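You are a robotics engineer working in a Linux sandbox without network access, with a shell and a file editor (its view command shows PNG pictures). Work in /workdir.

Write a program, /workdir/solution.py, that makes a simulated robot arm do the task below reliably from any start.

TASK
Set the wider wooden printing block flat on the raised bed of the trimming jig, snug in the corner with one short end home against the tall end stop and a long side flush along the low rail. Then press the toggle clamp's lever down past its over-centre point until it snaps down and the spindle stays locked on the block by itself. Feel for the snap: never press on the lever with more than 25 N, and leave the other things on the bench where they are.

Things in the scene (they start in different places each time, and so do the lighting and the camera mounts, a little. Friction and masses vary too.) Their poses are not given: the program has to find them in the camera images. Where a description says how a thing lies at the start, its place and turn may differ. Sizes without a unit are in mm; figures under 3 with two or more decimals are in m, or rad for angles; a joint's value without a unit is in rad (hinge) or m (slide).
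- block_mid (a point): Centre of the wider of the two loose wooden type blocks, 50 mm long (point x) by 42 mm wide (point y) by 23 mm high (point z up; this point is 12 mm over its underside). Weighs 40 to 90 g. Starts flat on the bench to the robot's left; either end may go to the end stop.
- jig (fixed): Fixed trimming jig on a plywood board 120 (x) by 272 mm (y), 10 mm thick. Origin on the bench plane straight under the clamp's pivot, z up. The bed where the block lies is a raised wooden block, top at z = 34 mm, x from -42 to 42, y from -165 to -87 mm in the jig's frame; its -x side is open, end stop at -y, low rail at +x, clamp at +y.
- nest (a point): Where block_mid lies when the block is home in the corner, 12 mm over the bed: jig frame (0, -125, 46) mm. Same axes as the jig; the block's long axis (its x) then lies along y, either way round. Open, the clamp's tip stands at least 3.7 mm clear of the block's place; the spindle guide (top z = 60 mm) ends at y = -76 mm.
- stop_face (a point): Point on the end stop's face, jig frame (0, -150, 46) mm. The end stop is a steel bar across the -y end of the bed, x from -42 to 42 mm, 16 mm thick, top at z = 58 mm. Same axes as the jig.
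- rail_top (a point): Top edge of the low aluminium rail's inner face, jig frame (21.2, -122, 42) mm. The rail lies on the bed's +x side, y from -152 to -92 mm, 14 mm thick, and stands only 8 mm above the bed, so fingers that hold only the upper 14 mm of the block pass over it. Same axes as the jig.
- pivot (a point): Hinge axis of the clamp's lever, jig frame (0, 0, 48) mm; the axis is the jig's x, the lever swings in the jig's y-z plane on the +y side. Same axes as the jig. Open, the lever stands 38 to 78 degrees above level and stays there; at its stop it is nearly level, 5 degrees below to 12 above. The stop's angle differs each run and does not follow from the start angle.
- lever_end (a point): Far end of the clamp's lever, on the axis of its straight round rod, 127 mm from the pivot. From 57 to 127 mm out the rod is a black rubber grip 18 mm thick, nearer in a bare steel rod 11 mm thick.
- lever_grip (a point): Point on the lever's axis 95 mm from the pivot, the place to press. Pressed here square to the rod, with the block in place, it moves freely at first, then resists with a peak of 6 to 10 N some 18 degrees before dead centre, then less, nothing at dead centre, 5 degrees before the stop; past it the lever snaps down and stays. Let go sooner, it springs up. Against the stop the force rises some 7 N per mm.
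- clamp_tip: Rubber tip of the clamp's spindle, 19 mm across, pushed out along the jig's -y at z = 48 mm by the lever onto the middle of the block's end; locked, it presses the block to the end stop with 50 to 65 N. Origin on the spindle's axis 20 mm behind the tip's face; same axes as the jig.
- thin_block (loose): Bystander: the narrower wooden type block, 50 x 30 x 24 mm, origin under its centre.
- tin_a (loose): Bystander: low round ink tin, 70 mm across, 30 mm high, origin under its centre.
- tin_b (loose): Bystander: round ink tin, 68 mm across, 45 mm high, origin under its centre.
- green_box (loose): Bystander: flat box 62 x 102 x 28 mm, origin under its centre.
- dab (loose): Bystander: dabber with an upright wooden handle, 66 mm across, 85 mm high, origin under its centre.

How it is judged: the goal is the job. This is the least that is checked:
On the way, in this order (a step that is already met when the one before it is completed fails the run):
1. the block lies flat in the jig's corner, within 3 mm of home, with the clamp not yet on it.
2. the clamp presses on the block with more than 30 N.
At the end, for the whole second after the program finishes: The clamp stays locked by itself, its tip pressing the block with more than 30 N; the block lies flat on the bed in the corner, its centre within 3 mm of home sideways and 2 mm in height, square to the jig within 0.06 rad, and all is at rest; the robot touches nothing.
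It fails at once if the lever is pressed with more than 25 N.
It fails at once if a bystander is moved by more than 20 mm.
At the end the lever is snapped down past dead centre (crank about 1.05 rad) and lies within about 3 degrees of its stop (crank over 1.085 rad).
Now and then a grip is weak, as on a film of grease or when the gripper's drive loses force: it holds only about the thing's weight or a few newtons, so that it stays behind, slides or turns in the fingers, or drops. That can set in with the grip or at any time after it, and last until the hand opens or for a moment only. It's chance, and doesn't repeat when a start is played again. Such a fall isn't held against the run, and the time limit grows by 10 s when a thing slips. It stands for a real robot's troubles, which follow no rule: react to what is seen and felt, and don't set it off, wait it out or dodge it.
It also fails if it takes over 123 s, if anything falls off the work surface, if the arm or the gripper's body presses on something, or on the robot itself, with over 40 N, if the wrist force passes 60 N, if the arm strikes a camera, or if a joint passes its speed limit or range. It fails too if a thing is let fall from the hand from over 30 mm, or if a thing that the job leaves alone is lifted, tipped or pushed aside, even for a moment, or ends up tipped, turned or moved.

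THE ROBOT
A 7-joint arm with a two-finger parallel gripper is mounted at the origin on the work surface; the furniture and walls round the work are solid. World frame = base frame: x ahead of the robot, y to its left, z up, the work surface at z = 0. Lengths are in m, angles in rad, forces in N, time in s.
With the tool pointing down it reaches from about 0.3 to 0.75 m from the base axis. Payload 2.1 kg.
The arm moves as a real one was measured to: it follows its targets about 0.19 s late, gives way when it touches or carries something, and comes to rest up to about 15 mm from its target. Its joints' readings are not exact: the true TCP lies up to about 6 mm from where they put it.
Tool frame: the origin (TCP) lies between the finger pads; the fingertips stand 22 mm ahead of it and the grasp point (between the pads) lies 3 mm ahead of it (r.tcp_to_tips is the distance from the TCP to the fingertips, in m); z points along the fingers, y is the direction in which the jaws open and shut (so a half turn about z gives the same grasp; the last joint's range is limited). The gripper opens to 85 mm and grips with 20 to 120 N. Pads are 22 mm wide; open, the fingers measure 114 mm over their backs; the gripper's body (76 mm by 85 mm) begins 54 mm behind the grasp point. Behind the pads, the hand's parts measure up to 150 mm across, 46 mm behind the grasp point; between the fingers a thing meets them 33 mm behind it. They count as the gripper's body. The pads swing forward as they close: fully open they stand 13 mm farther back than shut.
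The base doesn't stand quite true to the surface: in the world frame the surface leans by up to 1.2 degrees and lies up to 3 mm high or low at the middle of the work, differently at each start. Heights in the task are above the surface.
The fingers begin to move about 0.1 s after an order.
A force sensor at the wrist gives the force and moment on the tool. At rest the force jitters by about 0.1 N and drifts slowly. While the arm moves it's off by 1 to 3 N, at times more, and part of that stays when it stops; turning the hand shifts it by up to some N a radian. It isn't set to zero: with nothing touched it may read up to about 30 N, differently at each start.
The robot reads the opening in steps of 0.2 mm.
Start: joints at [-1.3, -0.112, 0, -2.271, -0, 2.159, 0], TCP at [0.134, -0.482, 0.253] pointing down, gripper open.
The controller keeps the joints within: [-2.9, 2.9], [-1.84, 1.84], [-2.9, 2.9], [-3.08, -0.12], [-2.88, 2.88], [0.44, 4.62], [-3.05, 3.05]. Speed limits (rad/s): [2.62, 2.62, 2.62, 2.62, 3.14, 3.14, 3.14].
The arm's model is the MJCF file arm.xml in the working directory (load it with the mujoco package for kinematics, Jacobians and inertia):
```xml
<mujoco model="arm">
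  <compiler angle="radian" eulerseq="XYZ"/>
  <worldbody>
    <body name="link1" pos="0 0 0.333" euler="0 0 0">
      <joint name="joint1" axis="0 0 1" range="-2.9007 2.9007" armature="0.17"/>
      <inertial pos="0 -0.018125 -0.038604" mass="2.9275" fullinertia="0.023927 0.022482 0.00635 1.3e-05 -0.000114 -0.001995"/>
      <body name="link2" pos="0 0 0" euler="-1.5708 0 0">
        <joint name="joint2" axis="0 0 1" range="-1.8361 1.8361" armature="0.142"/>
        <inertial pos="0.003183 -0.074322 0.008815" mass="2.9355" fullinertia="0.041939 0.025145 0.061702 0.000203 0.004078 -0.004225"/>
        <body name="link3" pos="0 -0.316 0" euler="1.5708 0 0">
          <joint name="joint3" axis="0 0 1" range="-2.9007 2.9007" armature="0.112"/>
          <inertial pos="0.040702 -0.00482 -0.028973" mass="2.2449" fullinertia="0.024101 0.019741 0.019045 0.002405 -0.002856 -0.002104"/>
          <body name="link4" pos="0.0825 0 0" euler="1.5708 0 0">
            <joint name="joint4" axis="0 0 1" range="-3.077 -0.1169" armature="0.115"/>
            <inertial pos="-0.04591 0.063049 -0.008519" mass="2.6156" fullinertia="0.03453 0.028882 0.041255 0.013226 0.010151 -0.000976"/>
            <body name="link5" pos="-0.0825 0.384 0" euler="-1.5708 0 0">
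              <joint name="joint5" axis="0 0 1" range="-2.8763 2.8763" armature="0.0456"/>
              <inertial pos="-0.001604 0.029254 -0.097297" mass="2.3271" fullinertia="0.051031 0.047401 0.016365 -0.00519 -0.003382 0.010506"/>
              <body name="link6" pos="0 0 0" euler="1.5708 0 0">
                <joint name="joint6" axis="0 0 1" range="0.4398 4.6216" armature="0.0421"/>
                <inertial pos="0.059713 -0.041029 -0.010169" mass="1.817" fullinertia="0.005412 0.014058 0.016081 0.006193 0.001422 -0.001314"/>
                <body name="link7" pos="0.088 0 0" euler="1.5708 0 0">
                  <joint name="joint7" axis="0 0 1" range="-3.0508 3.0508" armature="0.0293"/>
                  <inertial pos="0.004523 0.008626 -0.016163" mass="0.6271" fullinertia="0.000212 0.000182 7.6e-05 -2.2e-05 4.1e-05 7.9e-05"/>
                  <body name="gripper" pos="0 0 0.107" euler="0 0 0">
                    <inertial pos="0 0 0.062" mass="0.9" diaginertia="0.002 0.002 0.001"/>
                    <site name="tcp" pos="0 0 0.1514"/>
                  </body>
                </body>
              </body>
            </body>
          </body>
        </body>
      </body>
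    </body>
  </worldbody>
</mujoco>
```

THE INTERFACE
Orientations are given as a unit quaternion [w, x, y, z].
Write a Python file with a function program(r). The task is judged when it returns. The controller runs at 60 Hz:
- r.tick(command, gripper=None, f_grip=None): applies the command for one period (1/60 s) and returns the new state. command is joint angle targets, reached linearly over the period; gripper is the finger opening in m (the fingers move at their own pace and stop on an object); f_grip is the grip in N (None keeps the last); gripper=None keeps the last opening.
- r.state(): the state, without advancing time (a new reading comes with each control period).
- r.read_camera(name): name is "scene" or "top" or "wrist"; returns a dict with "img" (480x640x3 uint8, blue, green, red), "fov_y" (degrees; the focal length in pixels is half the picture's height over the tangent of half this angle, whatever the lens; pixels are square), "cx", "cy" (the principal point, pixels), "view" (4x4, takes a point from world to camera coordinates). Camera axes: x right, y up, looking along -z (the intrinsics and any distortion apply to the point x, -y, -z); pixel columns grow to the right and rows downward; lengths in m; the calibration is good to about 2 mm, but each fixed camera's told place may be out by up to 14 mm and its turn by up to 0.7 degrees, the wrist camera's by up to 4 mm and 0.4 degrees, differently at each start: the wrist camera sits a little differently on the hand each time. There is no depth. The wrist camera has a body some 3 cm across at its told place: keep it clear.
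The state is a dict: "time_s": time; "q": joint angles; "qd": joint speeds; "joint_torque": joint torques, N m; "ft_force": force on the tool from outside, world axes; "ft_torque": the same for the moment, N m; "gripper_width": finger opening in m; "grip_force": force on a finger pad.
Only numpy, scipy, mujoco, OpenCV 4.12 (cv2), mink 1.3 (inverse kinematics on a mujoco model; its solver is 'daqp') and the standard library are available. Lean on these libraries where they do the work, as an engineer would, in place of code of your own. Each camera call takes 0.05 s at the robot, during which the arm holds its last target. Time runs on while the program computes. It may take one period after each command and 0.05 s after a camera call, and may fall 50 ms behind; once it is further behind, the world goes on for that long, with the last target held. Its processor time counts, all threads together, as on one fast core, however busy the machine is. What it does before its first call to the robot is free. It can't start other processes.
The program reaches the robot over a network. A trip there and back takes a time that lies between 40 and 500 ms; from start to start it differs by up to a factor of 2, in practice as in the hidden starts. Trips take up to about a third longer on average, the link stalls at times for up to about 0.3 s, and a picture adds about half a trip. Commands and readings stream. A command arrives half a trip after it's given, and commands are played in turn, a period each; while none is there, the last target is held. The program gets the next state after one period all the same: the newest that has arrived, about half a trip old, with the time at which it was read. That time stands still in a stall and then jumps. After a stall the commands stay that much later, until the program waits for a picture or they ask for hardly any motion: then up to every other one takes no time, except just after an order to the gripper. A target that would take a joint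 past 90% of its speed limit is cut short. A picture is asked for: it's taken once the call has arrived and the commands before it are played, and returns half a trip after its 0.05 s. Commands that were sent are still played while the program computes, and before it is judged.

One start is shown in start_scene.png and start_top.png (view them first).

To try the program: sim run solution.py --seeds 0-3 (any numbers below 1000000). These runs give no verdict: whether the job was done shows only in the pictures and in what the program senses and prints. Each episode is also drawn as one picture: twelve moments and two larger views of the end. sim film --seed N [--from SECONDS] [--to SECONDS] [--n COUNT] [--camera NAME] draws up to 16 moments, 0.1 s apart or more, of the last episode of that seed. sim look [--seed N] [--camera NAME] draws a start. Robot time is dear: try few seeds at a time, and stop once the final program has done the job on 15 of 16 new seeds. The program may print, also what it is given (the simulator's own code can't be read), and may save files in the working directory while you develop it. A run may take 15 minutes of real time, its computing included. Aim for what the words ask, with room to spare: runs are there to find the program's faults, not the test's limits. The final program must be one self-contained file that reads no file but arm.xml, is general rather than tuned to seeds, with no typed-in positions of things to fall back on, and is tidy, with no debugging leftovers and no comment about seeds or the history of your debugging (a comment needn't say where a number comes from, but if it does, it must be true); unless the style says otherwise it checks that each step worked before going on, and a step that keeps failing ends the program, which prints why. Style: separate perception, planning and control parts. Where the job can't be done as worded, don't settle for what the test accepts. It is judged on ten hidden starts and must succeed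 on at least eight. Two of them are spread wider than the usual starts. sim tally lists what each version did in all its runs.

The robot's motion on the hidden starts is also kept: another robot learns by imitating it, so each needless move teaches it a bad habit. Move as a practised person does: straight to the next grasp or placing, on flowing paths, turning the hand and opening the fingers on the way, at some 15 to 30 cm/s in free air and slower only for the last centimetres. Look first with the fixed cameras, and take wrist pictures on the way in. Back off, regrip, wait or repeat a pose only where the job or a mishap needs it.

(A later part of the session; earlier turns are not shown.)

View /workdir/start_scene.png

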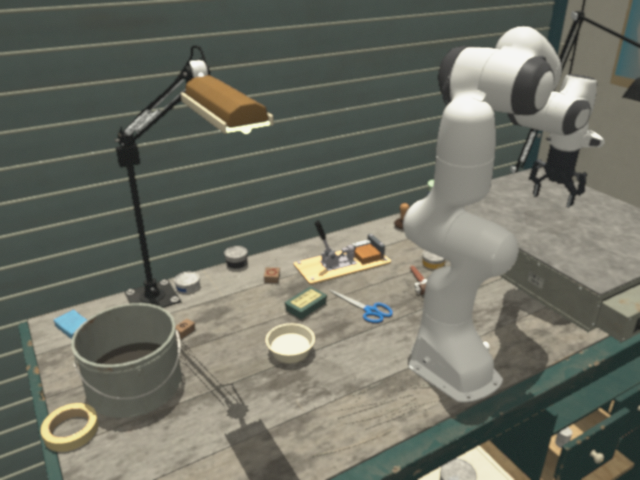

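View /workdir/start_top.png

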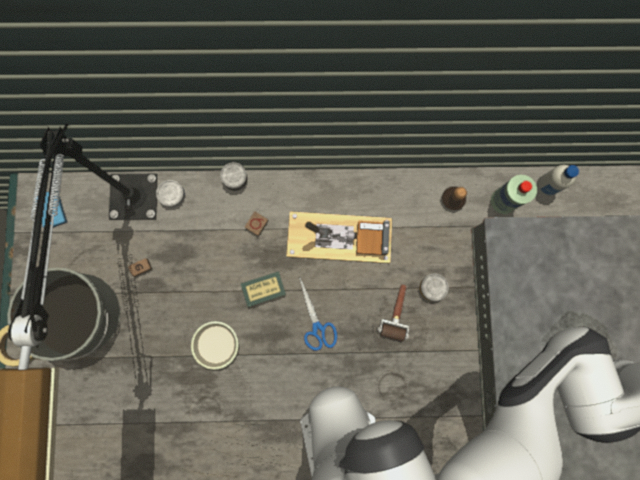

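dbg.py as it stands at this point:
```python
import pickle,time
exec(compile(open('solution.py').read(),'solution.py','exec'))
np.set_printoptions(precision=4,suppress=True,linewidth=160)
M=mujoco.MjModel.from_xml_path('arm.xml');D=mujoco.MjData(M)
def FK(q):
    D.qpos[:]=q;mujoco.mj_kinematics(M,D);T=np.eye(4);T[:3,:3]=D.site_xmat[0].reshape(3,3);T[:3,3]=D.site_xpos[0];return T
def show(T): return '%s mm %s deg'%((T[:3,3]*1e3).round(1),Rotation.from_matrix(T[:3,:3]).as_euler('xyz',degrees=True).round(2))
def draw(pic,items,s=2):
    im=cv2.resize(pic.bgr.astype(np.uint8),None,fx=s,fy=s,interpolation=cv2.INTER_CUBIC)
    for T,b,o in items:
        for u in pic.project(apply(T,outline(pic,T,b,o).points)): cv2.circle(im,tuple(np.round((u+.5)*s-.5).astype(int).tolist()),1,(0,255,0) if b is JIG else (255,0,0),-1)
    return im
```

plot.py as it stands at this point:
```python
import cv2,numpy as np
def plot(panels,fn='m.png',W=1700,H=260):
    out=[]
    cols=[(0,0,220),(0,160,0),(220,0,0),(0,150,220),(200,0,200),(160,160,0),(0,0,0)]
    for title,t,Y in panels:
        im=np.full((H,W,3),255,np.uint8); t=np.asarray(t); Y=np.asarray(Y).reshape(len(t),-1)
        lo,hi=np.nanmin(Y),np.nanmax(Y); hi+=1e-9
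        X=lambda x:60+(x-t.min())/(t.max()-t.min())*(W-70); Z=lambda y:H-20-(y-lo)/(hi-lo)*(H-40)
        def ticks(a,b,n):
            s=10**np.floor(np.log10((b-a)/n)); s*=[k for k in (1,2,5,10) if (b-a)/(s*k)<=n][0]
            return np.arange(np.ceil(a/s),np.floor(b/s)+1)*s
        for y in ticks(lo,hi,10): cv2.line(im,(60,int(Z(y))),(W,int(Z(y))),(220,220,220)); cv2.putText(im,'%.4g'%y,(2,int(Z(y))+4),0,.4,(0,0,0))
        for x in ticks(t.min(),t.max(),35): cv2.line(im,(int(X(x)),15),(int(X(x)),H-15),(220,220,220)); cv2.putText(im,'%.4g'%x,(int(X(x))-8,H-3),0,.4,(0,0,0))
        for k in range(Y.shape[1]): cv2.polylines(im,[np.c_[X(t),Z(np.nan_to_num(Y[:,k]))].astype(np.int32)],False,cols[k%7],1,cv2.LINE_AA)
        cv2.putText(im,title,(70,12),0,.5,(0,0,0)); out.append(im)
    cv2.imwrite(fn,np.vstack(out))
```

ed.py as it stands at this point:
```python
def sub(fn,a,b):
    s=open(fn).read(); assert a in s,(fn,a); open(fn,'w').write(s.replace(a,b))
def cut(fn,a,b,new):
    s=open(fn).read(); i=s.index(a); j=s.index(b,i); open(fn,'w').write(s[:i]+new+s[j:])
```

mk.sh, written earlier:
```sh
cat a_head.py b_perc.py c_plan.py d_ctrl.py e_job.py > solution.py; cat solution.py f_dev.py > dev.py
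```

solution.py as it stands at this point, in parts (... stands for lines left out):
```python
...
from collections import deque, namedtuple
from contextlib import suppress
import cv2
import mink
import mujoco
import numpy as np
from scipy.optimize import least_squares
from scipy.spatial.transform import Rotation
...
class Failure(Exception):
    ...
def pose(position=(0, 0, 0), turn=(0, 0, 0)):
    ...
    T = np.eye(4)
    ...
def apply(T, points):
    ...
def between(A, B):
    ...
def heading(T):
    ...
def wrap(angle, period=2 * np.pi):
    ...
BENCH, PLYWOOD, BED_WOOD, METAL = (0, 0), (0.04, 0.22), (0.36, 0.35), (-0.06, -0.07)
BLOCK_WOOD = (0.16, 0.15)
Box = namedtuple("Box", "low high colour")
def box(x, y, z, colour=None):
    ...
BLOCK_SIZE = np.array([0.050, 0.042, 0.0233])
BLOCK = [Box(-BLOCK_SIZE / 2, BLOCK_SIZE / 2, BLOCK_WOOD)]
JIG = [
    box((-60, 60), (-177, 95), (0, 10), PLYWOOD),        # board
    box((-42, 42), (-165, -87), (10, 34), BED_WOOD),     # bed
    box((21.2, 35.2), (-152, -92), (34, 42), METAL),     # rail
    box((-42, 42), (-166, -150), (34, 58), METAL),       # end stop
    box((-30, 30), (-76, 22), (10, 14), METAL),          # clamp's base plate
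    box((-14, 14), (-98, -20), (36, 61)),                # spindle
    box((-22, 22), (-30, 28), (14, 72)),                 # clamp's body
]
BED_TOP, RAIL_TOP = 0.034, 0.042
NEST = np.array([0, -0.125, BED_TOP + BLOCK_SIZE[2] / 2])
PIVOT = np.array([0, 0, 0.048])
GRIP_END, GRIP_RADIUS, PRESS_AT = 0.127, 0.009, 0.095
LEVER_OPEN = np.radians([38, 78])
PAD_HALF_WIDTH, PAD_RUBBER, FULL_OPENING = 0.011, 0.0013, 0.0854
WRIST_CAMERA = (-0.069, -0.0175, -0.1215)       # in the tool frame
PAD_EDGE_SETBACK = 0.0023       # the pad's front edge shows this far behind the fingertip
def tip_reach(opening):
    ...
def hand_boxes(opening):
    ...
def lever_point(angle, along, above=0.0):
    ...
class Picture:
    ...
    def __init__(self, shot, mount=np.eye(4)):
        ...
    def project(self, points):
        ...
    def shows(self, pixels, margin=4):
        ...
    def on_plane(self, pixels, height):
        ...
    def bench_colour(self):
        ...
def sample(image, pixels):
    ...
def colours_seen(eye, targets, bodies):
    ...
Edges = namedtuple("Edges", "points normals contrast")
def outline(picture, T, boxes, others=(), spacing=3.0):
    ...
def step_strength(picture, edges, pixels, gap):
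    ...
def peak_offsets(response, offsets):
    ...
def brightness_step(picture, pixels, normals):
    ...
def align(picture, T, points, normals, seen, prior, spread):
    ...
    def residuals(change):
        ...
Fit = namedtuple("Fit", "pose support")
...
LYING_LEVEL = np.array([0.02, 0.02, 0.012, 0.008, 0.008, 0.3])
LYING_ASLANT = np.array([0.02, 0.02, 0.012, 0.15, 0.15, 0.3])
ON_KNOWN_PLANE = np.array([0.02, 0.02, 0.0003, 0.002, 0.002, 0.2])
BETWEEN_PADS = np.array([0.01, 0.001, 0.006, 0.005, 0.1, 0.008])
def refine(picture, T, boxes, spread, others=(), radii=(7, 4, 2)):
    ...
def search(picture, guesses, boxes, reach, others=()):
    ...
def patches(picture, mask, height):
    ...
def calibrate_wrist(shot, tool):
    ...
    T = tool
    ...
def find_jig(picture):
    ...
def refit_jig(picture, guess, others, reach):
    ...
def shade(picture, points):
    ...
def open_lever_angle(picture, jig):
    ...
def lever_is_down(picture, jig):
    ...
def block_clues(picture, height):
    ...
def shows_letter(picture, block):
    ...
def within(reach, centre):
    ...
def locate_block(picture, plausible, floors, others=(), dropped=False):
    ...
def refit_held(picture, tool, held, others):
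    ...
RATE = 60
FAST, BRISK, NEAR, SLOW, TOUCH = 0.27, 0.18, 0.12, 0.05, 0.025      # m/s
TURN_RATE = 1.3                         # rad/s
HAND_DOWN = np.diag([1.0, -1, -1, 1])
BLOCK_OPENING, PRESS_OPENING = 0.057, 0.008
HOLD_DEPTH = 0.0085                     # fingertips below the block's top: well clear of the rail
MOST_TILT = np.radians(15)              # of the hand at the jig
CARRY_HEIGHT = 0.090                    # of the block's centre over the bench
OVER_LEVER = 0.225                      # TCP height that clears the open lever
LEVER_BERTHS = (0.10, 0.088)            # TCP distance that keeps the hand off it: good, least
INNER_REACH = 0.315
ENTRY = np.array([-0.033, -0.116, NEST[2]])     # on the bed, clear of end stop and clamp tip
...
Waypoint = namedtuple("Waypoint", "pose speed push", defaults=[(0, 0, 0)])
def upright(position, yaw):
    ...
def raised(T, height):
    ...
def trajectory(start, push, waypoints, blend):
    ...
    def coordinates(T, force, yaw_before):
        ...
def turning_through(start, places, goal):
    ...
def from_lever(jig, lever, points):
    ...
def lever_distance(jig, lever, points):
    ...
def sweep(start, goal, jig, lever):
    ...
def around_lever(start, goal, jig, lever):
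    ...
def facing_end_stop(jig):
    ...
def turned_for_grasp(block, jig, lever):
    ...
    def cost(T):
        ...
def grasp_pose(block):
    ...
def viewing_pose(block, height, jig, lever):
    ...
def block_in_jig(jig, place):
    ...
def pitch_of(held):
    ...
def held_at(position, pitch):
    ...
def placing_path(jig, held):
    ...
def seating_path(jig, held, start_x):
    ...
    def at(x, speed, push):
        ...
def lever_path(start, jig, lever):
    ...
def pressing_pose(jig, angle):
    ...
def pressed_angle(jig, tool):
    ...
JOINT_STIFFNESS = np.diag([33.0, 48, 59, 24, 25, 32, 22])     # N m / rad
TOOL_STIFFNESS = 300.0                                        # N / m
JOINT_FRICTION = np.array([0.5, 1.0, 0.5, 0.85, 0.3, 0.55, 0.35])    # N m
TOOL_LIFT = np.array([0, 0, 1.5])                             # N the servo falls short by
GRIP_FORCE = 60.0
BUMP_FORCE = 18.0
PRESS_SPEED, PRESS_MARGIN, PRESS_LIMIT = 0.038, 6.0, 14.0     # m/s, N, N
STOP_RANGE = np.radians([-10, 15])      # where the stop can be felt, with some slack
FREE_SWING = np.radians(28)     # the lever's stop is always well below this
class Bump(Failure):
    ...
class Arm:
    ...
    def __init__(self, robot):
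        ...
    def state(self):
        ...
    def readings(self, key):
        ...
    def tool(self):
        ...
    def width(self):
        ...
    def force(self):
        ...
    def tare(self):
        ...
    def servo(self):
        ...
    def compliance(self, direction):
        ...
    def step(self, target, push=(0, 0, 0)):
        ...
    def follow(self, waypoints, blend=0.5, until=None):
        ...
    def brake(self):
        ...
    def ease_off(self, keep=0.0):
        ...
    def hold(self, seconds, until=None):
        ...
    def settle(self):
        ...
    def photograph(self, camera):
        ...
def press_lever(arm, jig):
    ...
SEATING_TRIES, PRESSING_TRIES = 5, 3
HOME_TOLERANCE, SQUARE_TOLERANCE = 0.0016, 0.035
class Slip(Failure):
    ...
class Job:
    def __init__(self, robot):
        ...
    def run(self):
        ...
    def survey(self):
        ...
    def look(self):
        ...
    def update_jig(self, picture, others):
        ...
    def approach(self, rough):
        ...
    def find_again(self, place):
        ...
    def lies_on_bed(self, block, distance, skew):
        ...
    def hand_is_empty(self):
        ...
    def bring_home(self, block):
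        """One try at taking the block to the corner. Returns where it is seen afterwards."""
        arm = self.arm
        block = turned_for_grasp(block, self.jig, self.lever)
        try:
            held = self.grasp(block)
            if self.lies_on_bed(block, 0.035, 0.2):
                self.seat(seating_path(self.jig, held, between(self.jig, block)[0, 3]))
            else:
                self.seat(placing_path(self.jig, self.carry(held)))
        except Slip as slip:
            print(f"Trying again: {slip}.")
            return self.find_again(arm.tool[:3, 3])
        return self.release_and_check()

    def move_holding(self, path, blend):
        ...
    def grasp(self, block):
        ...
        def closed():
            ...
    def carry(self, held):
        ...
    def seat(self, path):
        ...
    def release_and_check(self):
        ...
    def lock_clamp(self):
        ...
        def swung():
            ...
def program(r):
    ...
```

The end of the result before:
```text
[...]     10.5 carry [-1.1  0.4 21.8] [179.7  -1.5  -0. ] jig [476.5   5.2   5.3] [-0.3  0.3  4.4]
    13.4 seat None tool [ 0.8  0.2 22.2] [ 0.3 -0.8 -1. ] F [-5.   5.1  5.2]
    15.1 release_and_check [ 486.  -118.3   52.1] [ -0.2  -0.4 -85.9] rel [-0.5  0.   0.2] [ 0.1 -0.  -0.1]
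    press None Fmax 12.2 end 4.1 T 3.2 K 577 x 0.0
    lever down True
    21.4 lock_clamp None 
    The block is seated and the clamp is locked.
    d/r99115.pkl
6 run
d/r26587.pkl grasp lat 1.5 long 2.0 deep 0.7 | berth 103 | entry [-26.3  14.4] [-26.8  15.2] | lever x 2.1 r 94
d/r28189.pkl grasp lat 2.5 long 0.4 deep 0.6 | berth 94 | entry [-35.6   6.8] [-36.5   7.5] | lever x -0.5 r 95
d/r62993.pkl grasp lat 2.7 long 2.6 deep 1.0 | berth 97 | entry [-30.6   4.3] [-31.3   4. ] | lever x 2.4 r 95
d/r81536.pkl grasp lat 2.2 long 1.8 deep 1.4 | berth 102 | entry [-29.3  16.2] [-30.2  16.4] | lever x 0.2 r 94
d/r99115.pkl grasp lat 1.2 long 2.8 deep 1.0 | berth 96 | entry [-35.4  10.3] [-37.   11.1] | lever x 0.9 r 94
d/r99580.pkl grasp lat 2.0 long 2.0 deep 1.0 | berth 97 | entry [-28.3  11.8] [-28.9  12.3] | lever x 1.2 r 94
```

```bash
cd /workdir; cat > t13.py <<'E'
from dbg import *
from plot import plot
import sys
pan=[]
for fn in sys.argv[1:]:
    log,P,ev=pickle.load(open(fn,'rb')); e=[e for e in ev if e[0]=='seat'][0]; held=[e for e in ev if e[0]=='carry'][0][4]; J=e[5]
    L=log[e[1]:e[2]+25]; k=np.arange(len(L))/60
    m=np.array([between(J,FK(l[1]['q'])@held)[:3,3]-NEST for l in L])*1e3; r=np.array([between(J,l[2]@held)[:3,3]-NEST for l in L])*1e3
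    pan+=[(fn+' xyz meas(r,g,b) ref',k,np.c_[m,r]),('F',k,np.clip([(l[1]['ft_force']-l[5])@J[:3,:3] for l in L],-20,20))]
plot(pan,H=300)
E
python t13.py d/r26587.pkl d/r62993.pkl d/r81536.pkl
```

View /workdir/m.png

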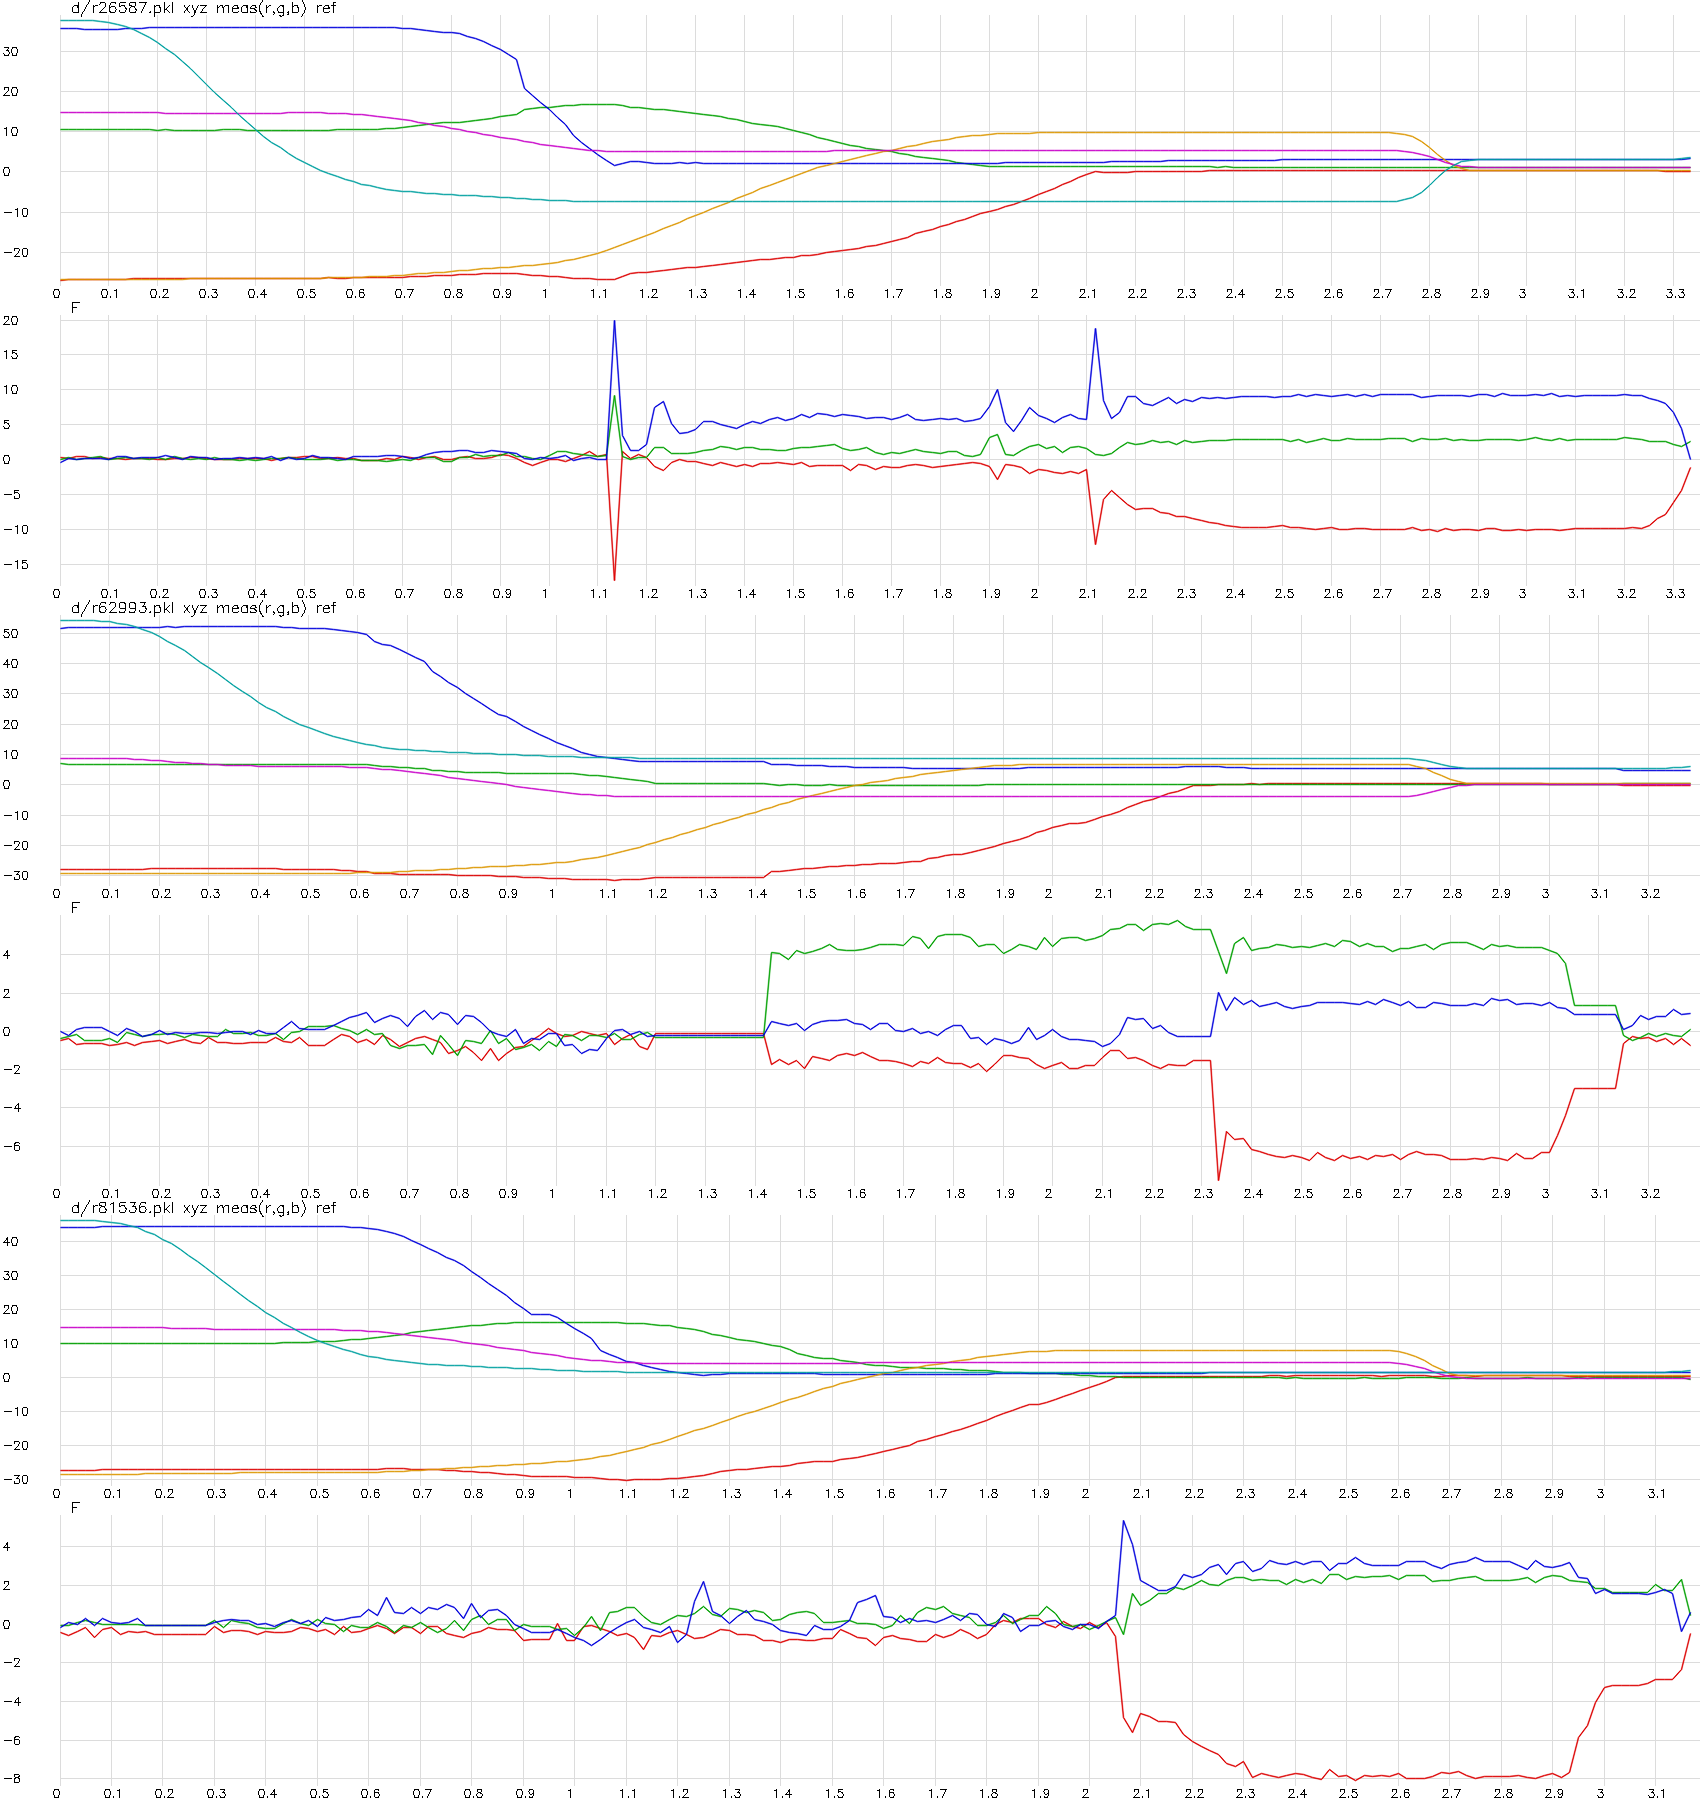

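```bash
cd /workdir; python - <<'E'
from ed import *
sub('e_job.py','''                self.seat(placing_path(self.jig, self.carry(held)))''','''                held = self.carry(held)
                self.seat(placing_path(self.jig, held))''')
E
sh mk.sh; awk 'length>100' solution.py; sed -n '/^# Planning/,$p' solution.py
```

```text
                     ((-w, y + side * PAD_RUBBER, tip - 0.008), (-w, y + side * PAD_RUBBER, tip - 0.034))):
# Planning
# ======================================================================================

RATE = 60
FAST, BRISK, NEAR, SLOW, TOUCH = 0.27, 0.18, 0.12, 0.05, 0.025      # m/s
TURN_RATE = 1.3                         # rad/s
HAND_DOWN = np.diag([1.0, -1, -1, 1])
BLOCK_OPENING, PRESS_OPENING = 0.057, 0.008
HOLD_DEPTH = 0.0085                     # fingertips below the block's top: well clear of the rail
MOST_TILT = np.radians(15)              # of the hand at the jig
CARRY_HEIGHT = 0.090                    # of the block's centre over the bench
OVER_LEVER = 0.225                      # TCP height that clears the open lever
LEVER_BERTHS = (0.10, 0.088)            # TCP distance that keeps the hand off it: good, least
INNER_REACH = 0.315
ENTRY = np.array([-0.033, -0.116, NEST[2]])     # on the bed, clear of end stop and clamp tip

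# Pose to pass, speed on the way there, and the force to exert there on the surroundings.
Waypoint = namedtuple("Waypoint", "pose speed push", defaults=[(0, 0, 0)])


def upright(position, yaw):
    """The hand pointing straight down."""
    return pose(position, (0, 0, yaw)) @ HAND_DOWN


def raised(T, height):
    return pose((0, 0, height)) @ T


def trajectory(start, push, waypoints, blend):
    """Pose and push for each period: straight legs, rounded off over `blend` seconds."""
    def coordinates(T, force, yaw_before):
        yaw, pitch, roll = Rotation.from_matrix((T @ HAND_DOWN)[:3, :3]).as_euler("ZYX")
        return np.r_[T[:3, 3], yaw_before + wrap(yaw - yaw_before), pitch, roll, force]

    knots, times = [coordinates(start, push, 0.0)], [0.0]
    for point in waypoints:
        knots.append(coordinates(point.pose, point.push, knots[-1][3]))
        leg = knots[-1] - knots[-2]
        times.append(times[-1] + max(np.linalg.norm(leg[:3]) / point.speed,
                                     np.linalg.norm(leg[3:6]) / TURN_RATE, 0.05))
    window = np.hanning(int(blend * RATE) + 2)[1:-1]
    clock = np.arange(1 - len(window), times[-1] * RATE + len(window)) / RATE
    path = np.column_stack([np.convolve(np.interp(clock, times, k), window / window.sum(), "valid")
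                            for k in np.transpose(knots)])
    poses = np.tile(np.eye(4), (len(path), 1, 1))
    poses[:, :3, :3] = Rotation.from_euler("ZYX", path[:, 3:6]).as_matrix()
    poses[:, :3, 3] = path[:, :3]
    return zip(poses @ HAND_DOWN, path[:, 6:])


def turning_through(start, places, goal):
    """Waypoints through `places` to the goal, with the hand's turn shared out along the way."""
    corners = np.array([start[:3, 3], *places, goal[:3, 3]])
    run = np.cumsum(np.linalg.norm(np.diff(corners, axis=0), axis=1))
    turn = wrap(heading(goal) - heading(start))
    return [Waypoint(upright(place, heading(start) + turn * done / run[-1]), FAST)
            for place, done in zip(places, run)] + [Waypoint(goal, FAST)]


def from_lever(jig, lever, points):
    """Level offsets of points from the nearest part of the lever, in the jig's axes."""
    x, y, _ = apply(np.linalg.inv(jig), points).T
    return np.array([x, y - np.clip(y, 0, GRIP_END * np.cos(lever)), 0 * x]).T


def lever_distance(jig, lever, points):
    return np.linalg.norm(from_lever(jig, lever, points), axis=-1)


def sweep(start, goal, jig, lever):
    """The empty hand's way to a goal: an arc about the base, high where it passes the lever."""
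    a, b = start[:3, 3], goal[:3, 3]
    length = np.linalg.norm(b - a)
    share = np.linspace(0, 1, 3 + int(length / 0.05))[1:-1]
    bearing = np.interp(share, (0, 1), np.arctan2([a[1], b[1]], [a[0], b[0]]))
    radius = np.interp(share, (0, 1), np.hypot([a[0], b[0]], [a[1], b[1]]))
    radius -= 4 * share * (1 - share) * np.clip(radius - 0.38, 0, length / 10)
    places = np.c_[radius * np.cos(bearing), radius * np.sin(bearing), a[2] + share * (b[2] - a[2])]
    close = lever_distance(jig, lever, places) < LEVER_BERTHS[0] + 0.03 * min(1, length / 0.5)
    places[:, 2] = np.interp(share, np.r_[0, share[close], 1],
                             np.r_[a[2], np.maximum(places[close, 2], OVER_LEVER), b[2]])
    return turning_through(start, places, goal)


def around_lever(start, goal, jig, lever):
    """A low way to the goal on the robot's side of the lever; over it if there is no room."""
    a, b = start[:3, 3], goal[:3, 3]
    turns = np.radians([60, 90, 120, 150, 179, 181, 210])
    for berth in LEVER_BERTHS:
        ring = 1.1 * berth * np.c_[np.cos(turns), np.sin(turns), 0 * turns]
        ring[turns < np.pi, 1] += GRIP_END * np.cos(lever)
        ahead = [np.r_[p[:2] * max(1, INNER_REACH / np.linalg.norm(p[:2])), b[2]]
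                 for p in apply(jig, ring)] + [b]
        least = min(berth, lever_distance(jig, lever, a) - 0.003)
        places = [a]
        while free := [i for i, p in enumerate(ahead)
                       if lever_distance(jig, lever, np.linspace(places[-1], p)).min() > least]:
            places.append(ahead[free[-1]])
            ahead = ahead[free[-1] + 1:]
        if not ahead:
            return turning_through(start, places[1:-1], goal)
    high = OVER_LEVER + 0.02
    return turning_through(start, [np.r_[a[:2], high], np.r_[b[:2], high]], goal)


def facing_end_stop(jig):
    """Hand heading at the jig: jaws across the bed, the wrist camera on the clamp's side."""
    return heading(jig) - np.pi / 2


def turned_for_grasp(block, jig, lever):
    """The block's pose with that end ahead which spares turning and keeps the camera clear."""
    halfway = (facing_end_stop(jig) + np.arctan2(block[1, 3], block[0, 3])) / 2

    def cost(T):
        camera = apply(grasp_pose(T), WRIST_CAMERA)
        crowded = camera[2] < OVER_LEVER and lever_distance(jig, lever, camera) < 0.035
        return abs(wrap(heading(T) - halfway)) + 2 * crowded

    return min(block, block @ pose(turn=(0, 0, np.pi)), key=cost)


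def grasp_pose(block):
    """Jaws across the block's width, holding only its upper part."""
    height = BLOCK_SIZE[2] / 2 - HOLD_DEPTH + tip_reach(BLOCK_SIZE[1])
    return block @ pose((0, 0, height)) @ HAND_DOWN


def viewing_pose(block, height, jig, lever):
    """Over the block, a little past it so that it shows before the fingers, and off the lever."""
    place = apply(block, (0.008, 0, 0)) + (0, 0, height)
    away = jig[:3, :3] @ from_lever(jig, lever, place)
    distance = np.linalg.norm(away) + 1e-6
    place += away / distance * np.clip(LEVER_BERTHS[0] + 0.035 - distance, 0, 0.03)
    if lever_distance(jig, lever, place) < LEVER_BERTHS[1]:
        place[2] = max(place[2], OVER_LEVER)
    return upright(place, heading(block))


def block_in_jig(jig, place):
    """The block lying square in the jig at a place given in the jig's frame."""
    return jig @ pose(place, (0, 0, -np.pi / 2))


def pitch_of(held):
    """How far the block is turned in the fingers, about the line between the pads."""
    return np.arctan2(-held[2, 0], held[0, 0])


def held_at(position, pitch):
    """The block's pose in the tool frame."""
    return pose(position, (0, pitch, 0)) @ HAND_DOWN


def placing_path(jig, held):
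    """Lower the block beside the clamp's tip and seat it, tilting the hand to level it.

    A block that has turned too far in the fingers for that is only set down on the bed.
    """
    excess = abs(pitch_of(held)) - MOST_TILT
    if excess > 0:
        held = held_at(held[:3, 3], np.sign(pitch_of(held)) * MOST_TILT)
        corner = BLOCK_SIZE @ (np.sin(excess), 0, np.cos(excess) - 1) / 2
        down = block_in_jig(jig, ENTRY + (0.005, -0.003, corner)) @ np.linalg.inv(held)
        return [Waypoint(raised(down, 0.012), NEAR), Waypoint(down, TOUCH)]
    entry = block_in_jig(jig, ENTRY) @ np.linalg.inv(held)
    descent = [Waypoint(raised(entry, height), speed)
               for height, speed in ((0.03, NEAR), (0.012, NEAR), (0.003, SLOW))]
    return descent + seating_path(jig, held, ENTRY[0])


def seating_path(jig, held, start_x):
    """Slide the block along the end stop up to the rail, bearing lightly on the bed."""
    def at(x, speed, push):
        tool = block_in_jig(jig, NEST + (x, -0.001, 0)) @ np.linalg.inv(held)
        return Waypoint(tool, speed, jig[:3, :3] @ push)

    return [at(min(start_x + 0.004, -0.002), TOUCH, (0, -1.5, -1.0)),
            at(max(start_x + 0.004, -0.005), SLOW, (0.5, -2.5, -1.5)),
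            at(0.003, TOUCH, (4.5, -4.0, -2.0))]


def lever_path(start, jig, lever):
    """Rise behind the lever's grip and sweep it down along its arc."""
    first = lever + np.radians(10)
    return ([Waypoint(raised(start, 0.015), FAST),
             Waypoint(pressing_pose(jig, first + np.radians(12)), FAST)]
            + [Waypoint(pressing_pose(jig, angle), 0.08) for angle in np.linspace(first, 0, 14)])


def pressing_pose(jig, angle):
    """Hand pose that lays the fingertips' edge on the grip of the lever at this angle."""
    edge = lever_point(angle, PRESS_AT, GRIP_RADIUS - 0.001)
    offset = (0, -PAD_HALF_WIDTH * np.clip(angle / 0.3, 0, 1), tip_reach(PRESS_OPENING))
    return upright(apply(jig, edge + offset), facing_end_stop(jig))


def pressed_angle(jig, tool):
    """The lever angle for which `pressing_pose` comes closest to this hand pose."""
    _, y, z = between(jig, tool)[:3, 3] - PIVOT
    angle = 0.3
    for _ in range(4):
        edge = y + PAD_HALF_WIDTH * np.clip(angle / 0.3, 0, 1), z - tip_reach(PRESS_OPENING)
        angle = np.arctan2(edge[1], edge[0]) - np.arctan2(GRIP_RADIUS - 0.001, PRESS_AT)
    return angle


# ======================================================================================
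# Control
# ======================================================================================

# The arm's servo as estimated from its joint torques: it is soft and its joints stick.
JOINT_STIFFNESS = np.diag([33.0, 48, 59, 24, 25, 32, 22])     # N m / rad
TOOL_STIFFNESS = 300.0                                        # N / m
JOINT_FRICTION = np.array([0.5, 1.0, 0.5, 0.85, 0.3, 0.55, 0.35])    # N m
TOOL_LIFT = np.array([0, 0, 1.5])                             # N the servo falls short by
GRIP_FORCE = 60.0
BUMP_FORCE = 18.0
PRESS_SPEED, PRESS_MARGIN, PRESS_LIMIT = 0.038, 6.0, 14.0     # m/s, N, N
STOP_RANGE = np.radians([-10, 15])      # where the stop can be felt, with some slack
FREE_SWING = np.radians(28)     # the lever's stop is always well below this


class Bump(Failure):
    """The hand met a force that the motion does not explain."""


class Arm:
    """Streams tool poses to the robot, allowing for joint friction, and reads its senses."""

    def __init__(self, robot):
        self.robot = robot
        self.model = mujoco.MjModel.from_xml_path("arm.xml")
        self.data = mujoco.MjData(self.model)
        self.config = mink.Configuration(self.model)
        self.reach = mink.FrameTask("tcp", "site", position_cost=1.0, orientation_cost=0.3)
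        self.posture = mink.PostureTask(self.model, cost=[0, 0, 0.02, 0, 0, 0, 0])
        self.posture.set_target(np.zeros(7))
        self.limits = [mink.ConfigurationLimit(self.model, min_distance_from_limits=0.06),
                       mink.VelocityLimit(self.model, {f"joint{i}": 2.0 for i in range(1, 8)})]
        self.recent = deque([robot.state()], maxlen=5)
        self.config.update(self.state["q"])
        self.target, self.push, self.stride = self.tool, np.zeros(3), np.zeros(3)
        self.sliding = np.zeros(7)
        self.opening = None
        self.zero = self.state["ft_force"]

    @property
    def state(self):
        return self.recent[-1]

    def readings(self, key):
        return np.array([state[key] for state in self.recent])

    @property
    def tool(self):
        """The tool's pose by the latest joint readings."""
        self.data.qpos[:] = self.state["q"]
        mujoco.mj_kinematics(self.model, self.data)
        T = pose(self.data.site_xpos[0])
        T[:3, :3] = self.data.site_xmat[0].reshape(3, 3)
        return T

    @property
    def width(self):
        return self.state["gripper_width"]

    @property
    def force(self):
        """Smoothed force on the tool since the last `tare`."""
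        return np.median(self.readings("ft_force"), axis=0) - self.zero

    def tare(self):
        self.zero = self.state["ft_force"]

    def servo(self):
        """The tool's Jacobian and the servo's stiffness matrix at the commanded pose."""
        jacobian = np.zeros((3, 7))
        mujoco.mj_jacSite(self.model, self.config.data, jacobian, None, 0)
        return jacobian, JOINT_STIFFNESS + TOOL_STIFFNESS * jacobian.T @ jacobian

    def compliance(self, direction):
        """How far the tool gives way to one newton along a direction."""
        jacobian, stiffness = self.servo()
        torque = jacobian.T @ direction
        return torque @ np.linalg.solve(stiffness, torque)

    def step(self, target, push=(0, 0, 0)):
        """One period towards a pose, pressing on the surroundings with `push`."""
        self.stride = target[:3, 3] - self.target[:3, 3]
        self.target, self.push = target, np.array(push, float)
        self.reach.set_target(mink.SE3.from_matrix(target))
        velocity = mink.solve_ik(self.config, [self.reach, self.posture], 1 / RATE, "daqp",
                                 damping=1e-8, limits=self.limits)
        self.config.integrate_inplace(velocity, 1 / RATE)
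        self.sliding = np.clip(self.sliding + np.clip(velocity / RATE / 0.001, -0.25, 0.25), -1, 1)
        jacobian, stiffness = self.servo()
        torque = JOINT_FRICTION * self.sliding + jacobian.T @ (self.push + TOOL_LIFT)
        command = self.config.q + np.linalg.solve(stiffness, torque)
        state = self.robot.tick(command, self.opening, GRIP_FORCE)
        if state["time_s"] > self.state["time_s"]:      # a stalled link repeats its last reading
            self.recent.append(state)

    def follow(self, waypoints, blend=0.5, until=None):
        """Pass through the waypoints; returns False at once, still moving, if `until()` holds."""
        for target, push in trajectory(self.target, self.push, waypoints, blend):
            self.step(target, push)
            force = self.force
            if np.linalg.norm(force) > BUMP_FORCE and force @ self.stride < 0:
                self.ease_off()
                raise Bump("the hand ran into something")
            if until is not None and until():
                return False
        return True

    def brake(self):
        stride = self.stride
        for share in np.linspace(1, 0, 12):
            self.step(pose(share * stride) @ self.target)

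    def ease_off(self, keep=0.0):
        """Make the pose the hand has its target, and keep only a share of the push."""
        relaxed = Waypoint(self.tool, FAST, keep * self.push)
        for target, push in trajectory(self.target, self.push, [relaxed], 0.15):
            self.step(target, push)

    def hold(self, seconds, until=None):
        """Keep the target; returns True as soon as `until()` holds."""
        for _ in range(round(seconds * RATE)):
            self.step(self.target, self.push)
            if until is not None and until():
                return True
        return False

    def settle(self):
        """Keep the target until the readings show that the hand has come to rest."""
        self.hold(0.15)
        self.hold(1.5, lambda: np.abs(self.readings("qd")).max() < 0.012)

    def photograph(self, camera):
        shot = self.robot.read_camera(camera)
        self.recent.extend([self.robot.state()] * self.recent.maxlen)
        return shot


def press_lever(arm, jig):
    """Carry the lever on over dead centre until its stop is felt, or it will go no further.

    The target leads the hand only by what gives a few newtons more than are felt, so late
    readings cannot build up force. The snap is a peak, a fall to nothing, and the stop.
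    """
    angle = pressed_angle(jig, arm.target)
    speed = np.linalg.norm(arm.stride) * RATE
    peak, dip = 0.0, np.inf
    lowest, since = np.inf, arm.state["time_s"]
    while arm.state["time_s"] - since < 2.0:
        felt = pressed_angle(jig, arm.tool)
        normal = jig[:3, :3] @ (0, -np.sin(felt), np.cos(felt))
        force = arm.force @ normal
        if felt < lowest - 0.01:
            lowest, since = felt, arm.state["time_s"]
        at_stop = felt < STOP_RANGE[1] and force > min(dip + 3.5, PRESS_LIMIT - 2)
        if at_stop or force > PRESS_LIMIT + 1 or felt < STOP_RANGE[0]:
            return
        peak = max(peak, force)
        if peak > 4.5 and force < 0.45 * peak:
            dip = min(dip, force)
        lead = min(max(force, 3.0) + PRESS_MARGIN, PRESS_LIMIT) * arm.compliance(normal)
        room = (angle - min(FREE_SWING, felt - lead / PRESS_AT)) * PRESS_AT
        speed += 0.25 * (np.clip(room / 0.1, 0, PRESS_SPEED) - speed)
        angle -= speed / PRESS_AT / RATE
        arm.step(pressing_pose(jig, angle))


# ======================================================================================
# The job
# ======================================================================================

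SEATING_TRIES, PRESSING_TRIES = 5, 3
HOME_TOLERANCE, SQUARE_TOLERANCE = 0.0016, 0.035


class Slip(Failure):
    """The block is not in the hand when it should be."""


class Job:
    def __init__(self, robot):
        self.arm = Arm(robot)
        self.mount = self.hand_eye = None       # wrist camera: its correction, the tool in it
        self.jig = self.lever = None
        self.jig_doubt = 0.025                  # how far the jig may be from where it is thought

    def run(self):
        block = self.approach(self.survey())
        for _ in range(SEATING_TRIES):
            block = self.bring_home(block)
            if self.lies_on_bed(block, HOME_TOLERANCE, SQUARE_TOLERANCE):
                return self.lock_clamp()
        raise Failure("the block could not be seated in the corner")

    # ---- looking ----

    def survey(self):
        """Find the jig, its lever and the block from above, and calibrate the wrist camera."""
        top = Picture(self.arm.photograph("top"))
        self.jig = find_jig(top)
        self.lever = open_lever_angle(top, self.jig)
        block = locate_block(top, lambda place: place[1] > 0, [0.0])
        if block is None:
            raise Failure("the wider block is not to be seen")
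        shot = self.arm.photograph("wrist")
        self.mount = calibrate_wrist(shot, self.arm.tool)
        self.hand_eye = between(Picture(shot, self.mount).camera, self.arm.tool)
        return block

    def look(self):
        """A wrist picture, the tool's pose in it, and the hand as a body that hides things."""
        self.arm.hold(0.15)
        picture = Picture(self.arm.photograph("wrist"), self.mount)
        self.arm.tare()
        tool = picture.camera @ self.hand_eye
        return picture, tool, (tool, hand_boxes(self.arm.width))

    def update_jig(self, picture, others):
        for reach in (self.jig_doubt, 2 * self.jig_doubt):
            jig = refit_jig(picture, self.jig, others, reach)
            if jig is not None:
                self.jig, self.jig_doubt = jig, 0.006
                return
        raise Failure("the jig is not where it was first seen")

    def approach(self, rough):
        """Go over the block that the top camera saw, and measure it from there."""
        arm = self.arm
        arm.opening = BLOCK_OPENING
        view = viewing_pose(turned_for_grasp(rough, self.jig, self.lever), 0.10,
                            self.jig, self.lever)
        with suppress(Bump):        # the block can be measured from wherever the hand stopped
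            arm.follow(sweep(arm.target, view, self.jig, self.lever), blend=0.7)
        picture, _, hand = self.look()
        block = locate_block(picture, within(0.06, rough[:3, 3]), [0.0], [hand])
        if block is None:
            return self.find_again(rough[:3, 3])
        self.jig[:2, 3] += block[:2, 3] - rough[:2, 3]      # the top camera errs alike for both
        self.jig[2, 3] = block[2, 3] - BLOCK_SIZE[2] / 2
        return block

    def find_again(self, place):
        """Look for a block that should be lying near `place`, from higher up if need be."""
        arm = self.arm
        arm.opening = BLOCK_OPENING
        floors = self.jig[2, 3] + np.array([0.003, 0.03])
        spot = pose(np.r_[place[:2], self.jig[2, 3]], (0, 0, heading(arm.target)))
        for height in (0.125, 0.27):
            view = viewing_pose(spot, height, self.jig, self.lever)
            clear = raised(arm.target, np.clip(view[2, 3] - arm.target[2, 3] - 0.03, 0, 0.04))
            arm.follow([Waypoint(clear, BRISK)] + sweep(clear, view, self.jig, self.lever))
            picture, _, hand = self.look()
            block = locate_block(picture, within(0.3, place), floors, [hand, (self.jig, JIG)],
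                                 dropped=True)
            if block is not None:
                return block
        raise Failure("the block is not to be found lying flat")

    # ---- placing the block ----

    def lies_on_bed(self, block, distance, skew):
        """Whether the block lies flat on the bed, at most so far and so turned from home."""
        local = between(self.jig, block)
        miss = local[:3, 3] - NEST
        return (np.linalg.norm(miss[:2]) < distance and miss[0] < 0.003 and abs(miss[2]) < 0.003
                and abs(wrap(heading(local) + np.pi / 2, np.pi)) < skew
                and local[2, 2] > np.cos(0.08))

    def hand_is_empty(self):
        return self.arm.width < BLOCK_SIZE[1] - 0.006

    def bring_home(self, block):
        """One try at taking the block to the corner. Returns where it is seen afterwards."""
        arm = self.arm
        block = turned_for_grasp(block, self.jig, self.lever)
        try:
            held = self.grasp(block)
            if self.lies_on_bed(block, 0.035, 0.2):
                self.seat(seating_path(self.jig, held, between(self.jig, block)[0, 3]))
            else:
                held = self.carry(held)
                self.seat(placing_path(self.jig, held))
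        except Slip as slip:
            print(f"Trying again: {slip}.")
            return self.find_again(arm.tool[:3, 3])
        return self.release_and_check()

    def move_holding(self, path, blend):
        if not self.arm.follow(path, blend, until=self.hand_is_empty):
            self.arm.brake()
            raise Slip("the block slipped from the fingers")

    def grasp(self, block):
        """Take the block; returns its pose in the tool frame."""
        arm = self.arm
        goal = grasp_pose(block)
        above = goal @ pose((0, 0, -0.04))
        if np.linalg.norm(arm.target[:2, 3] - goal[:2, 3]) > 0.07:
            arm.follow(sweep(arm.target, raised(above, 0.03), self.jig, self.lever))
        try:
            arm.follow([Waypoint(above, BRISK), Waypoint(goal @ pose((0, 0, -0.01)), NEAR),
                        Waypoint(goal, SLOW)], blend=0.4)
        except Bump as bump:
            raise Slip(bump) from bump
        arm.hold(0.2)
        arm.opening = 0.0
        arm.hold(0.25)

        def closed():
            widths = arm.readings("gripper_width")
            return widths[-1] < BLOCK_SIZE[1] + 0.002 and np.ptp(widths[-3:]) < 5e-4

        if not arm.hold(1.5, closed) or self.hand_is_empty():
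            raise Slip("the fingers did not close on the block's sides")
        seen = between(arm.tool, block)
        return held_at((seen[0, 3], 0, seen[2, 3]), pitch_of(seen))

    def carry(self, held):
        """Bring the block over the bed; returns how it is seen to be held there."""
        arm = self.arm
        over_bed = block_in_jig(self.jig, np.r_[ENTRY[:2], CARRY_HEIGHT])
        goal = upright(grasp_pose(over_bed)[:3, 3], facing_end_stop(self.jig))
        lifted = upright(np.r_[arm.target[:2, 3], goal[2, 3]], heading(arm.target))
        self.move_holding([Waypoint(lifted, BRISK)]
                          + around_lever(lifted, goal, self.jig, self.lever), blend=0.55)
        picture, tool, hand = self.look()
        if self.hand_is_empty():
            raise Slip("the block slipped from the fingers")
        self.update_jig(picture, [hand, (tool @ held, BLOCK)])
        seen = refit_held(picture, tool, held, [hand, (self.jig, JIG)])
        return held if seen is None else seen

    def seat(self, path):
        """Slide the block into the corner, then take the pressure off it."""
        with suppress(Bump):        # the look that follows tells whether it got there
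            self.move_holding(path, blend=0.35)
            self.arm.settle()
            self.arm.ease_off(keep=0.25)

    def release_and_check(self):
        """Let go, rise, and see how the block lies."""
        arm = self.arm
        arm.opening = BLOCK_OPENING
        arm.hold(0.3)
        view = upright(apply(self.jig, NEST + (0, -0.005, 0.07)), facing_end_stop(self.jig))
        arm.follow([Waypoint(raised(arm.target, 0.025), NEAR), Waypoint(view, BRISK)], blend=0.35)
        picture, _, hand = self.look()
        self.update_jig(picture, [hand, (block_in_jig(self.jig, NEST), BLOCK)])
        home, others = block_in_jig(self.jig, NEST), [hand, (self.jig, JIG)]
        fit = refine(picture, home, BLOCK, ON_KNOWN_PLANE, others)
        if fit.support > 0.75:
            return fit.pose
        block = locate_block(picture, within(0.1, home[:3, 3]), [self.jig[2, 3] + BED_TOP],
                             others, dropped=True)
        return self.find_again(home[:3, 3]) if block is None else block

    # ---- locking the clamp ----

    def lock_clamp(self):
        """Press the lever down, lift off, and see that it stays down."""
        arm = self.arm
        arm.opening = PRESS_OPENING

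        def swung():
            return (between(self.jig, arm.target)[1, 3] > 0
                    and pressed_angle(self.jig, arm.target) < FREE_SWING + np.radians(10))

        for _ in range(PRESSING_TRIES):
            arm.follow(lever_path(arm.target, self.jig, self.lever), blend=0.4, until=swung)
            press_lever(arm, self.jig)
            arm.follow([Waypoint(raised(arm.tool, 0.06), BRISK)], blend=0.3)
            if lever_is_down(self.look()[0], self.jig):
                return
            print("Trying again: the lever did not stay down.")
            back = upright(apply(self.jig, (0, -0.05, OVER_LEVER)), facing_end_stop(self.jig))
            arm.follow([Waypoint(raised(arm.target, back[2, 3] - arm.target[2, 3]), BRISK),
                        Waypoint(back, BRISK)])
        raise Failure("the clamp's lever does not snap down and stay")


def program(r):
    try:
        Job(r).run()
    except Failure as failure:
        print(f"Stopped: {failure}.")
    else:
        print("The block is seated and the clamp is locked.")
```

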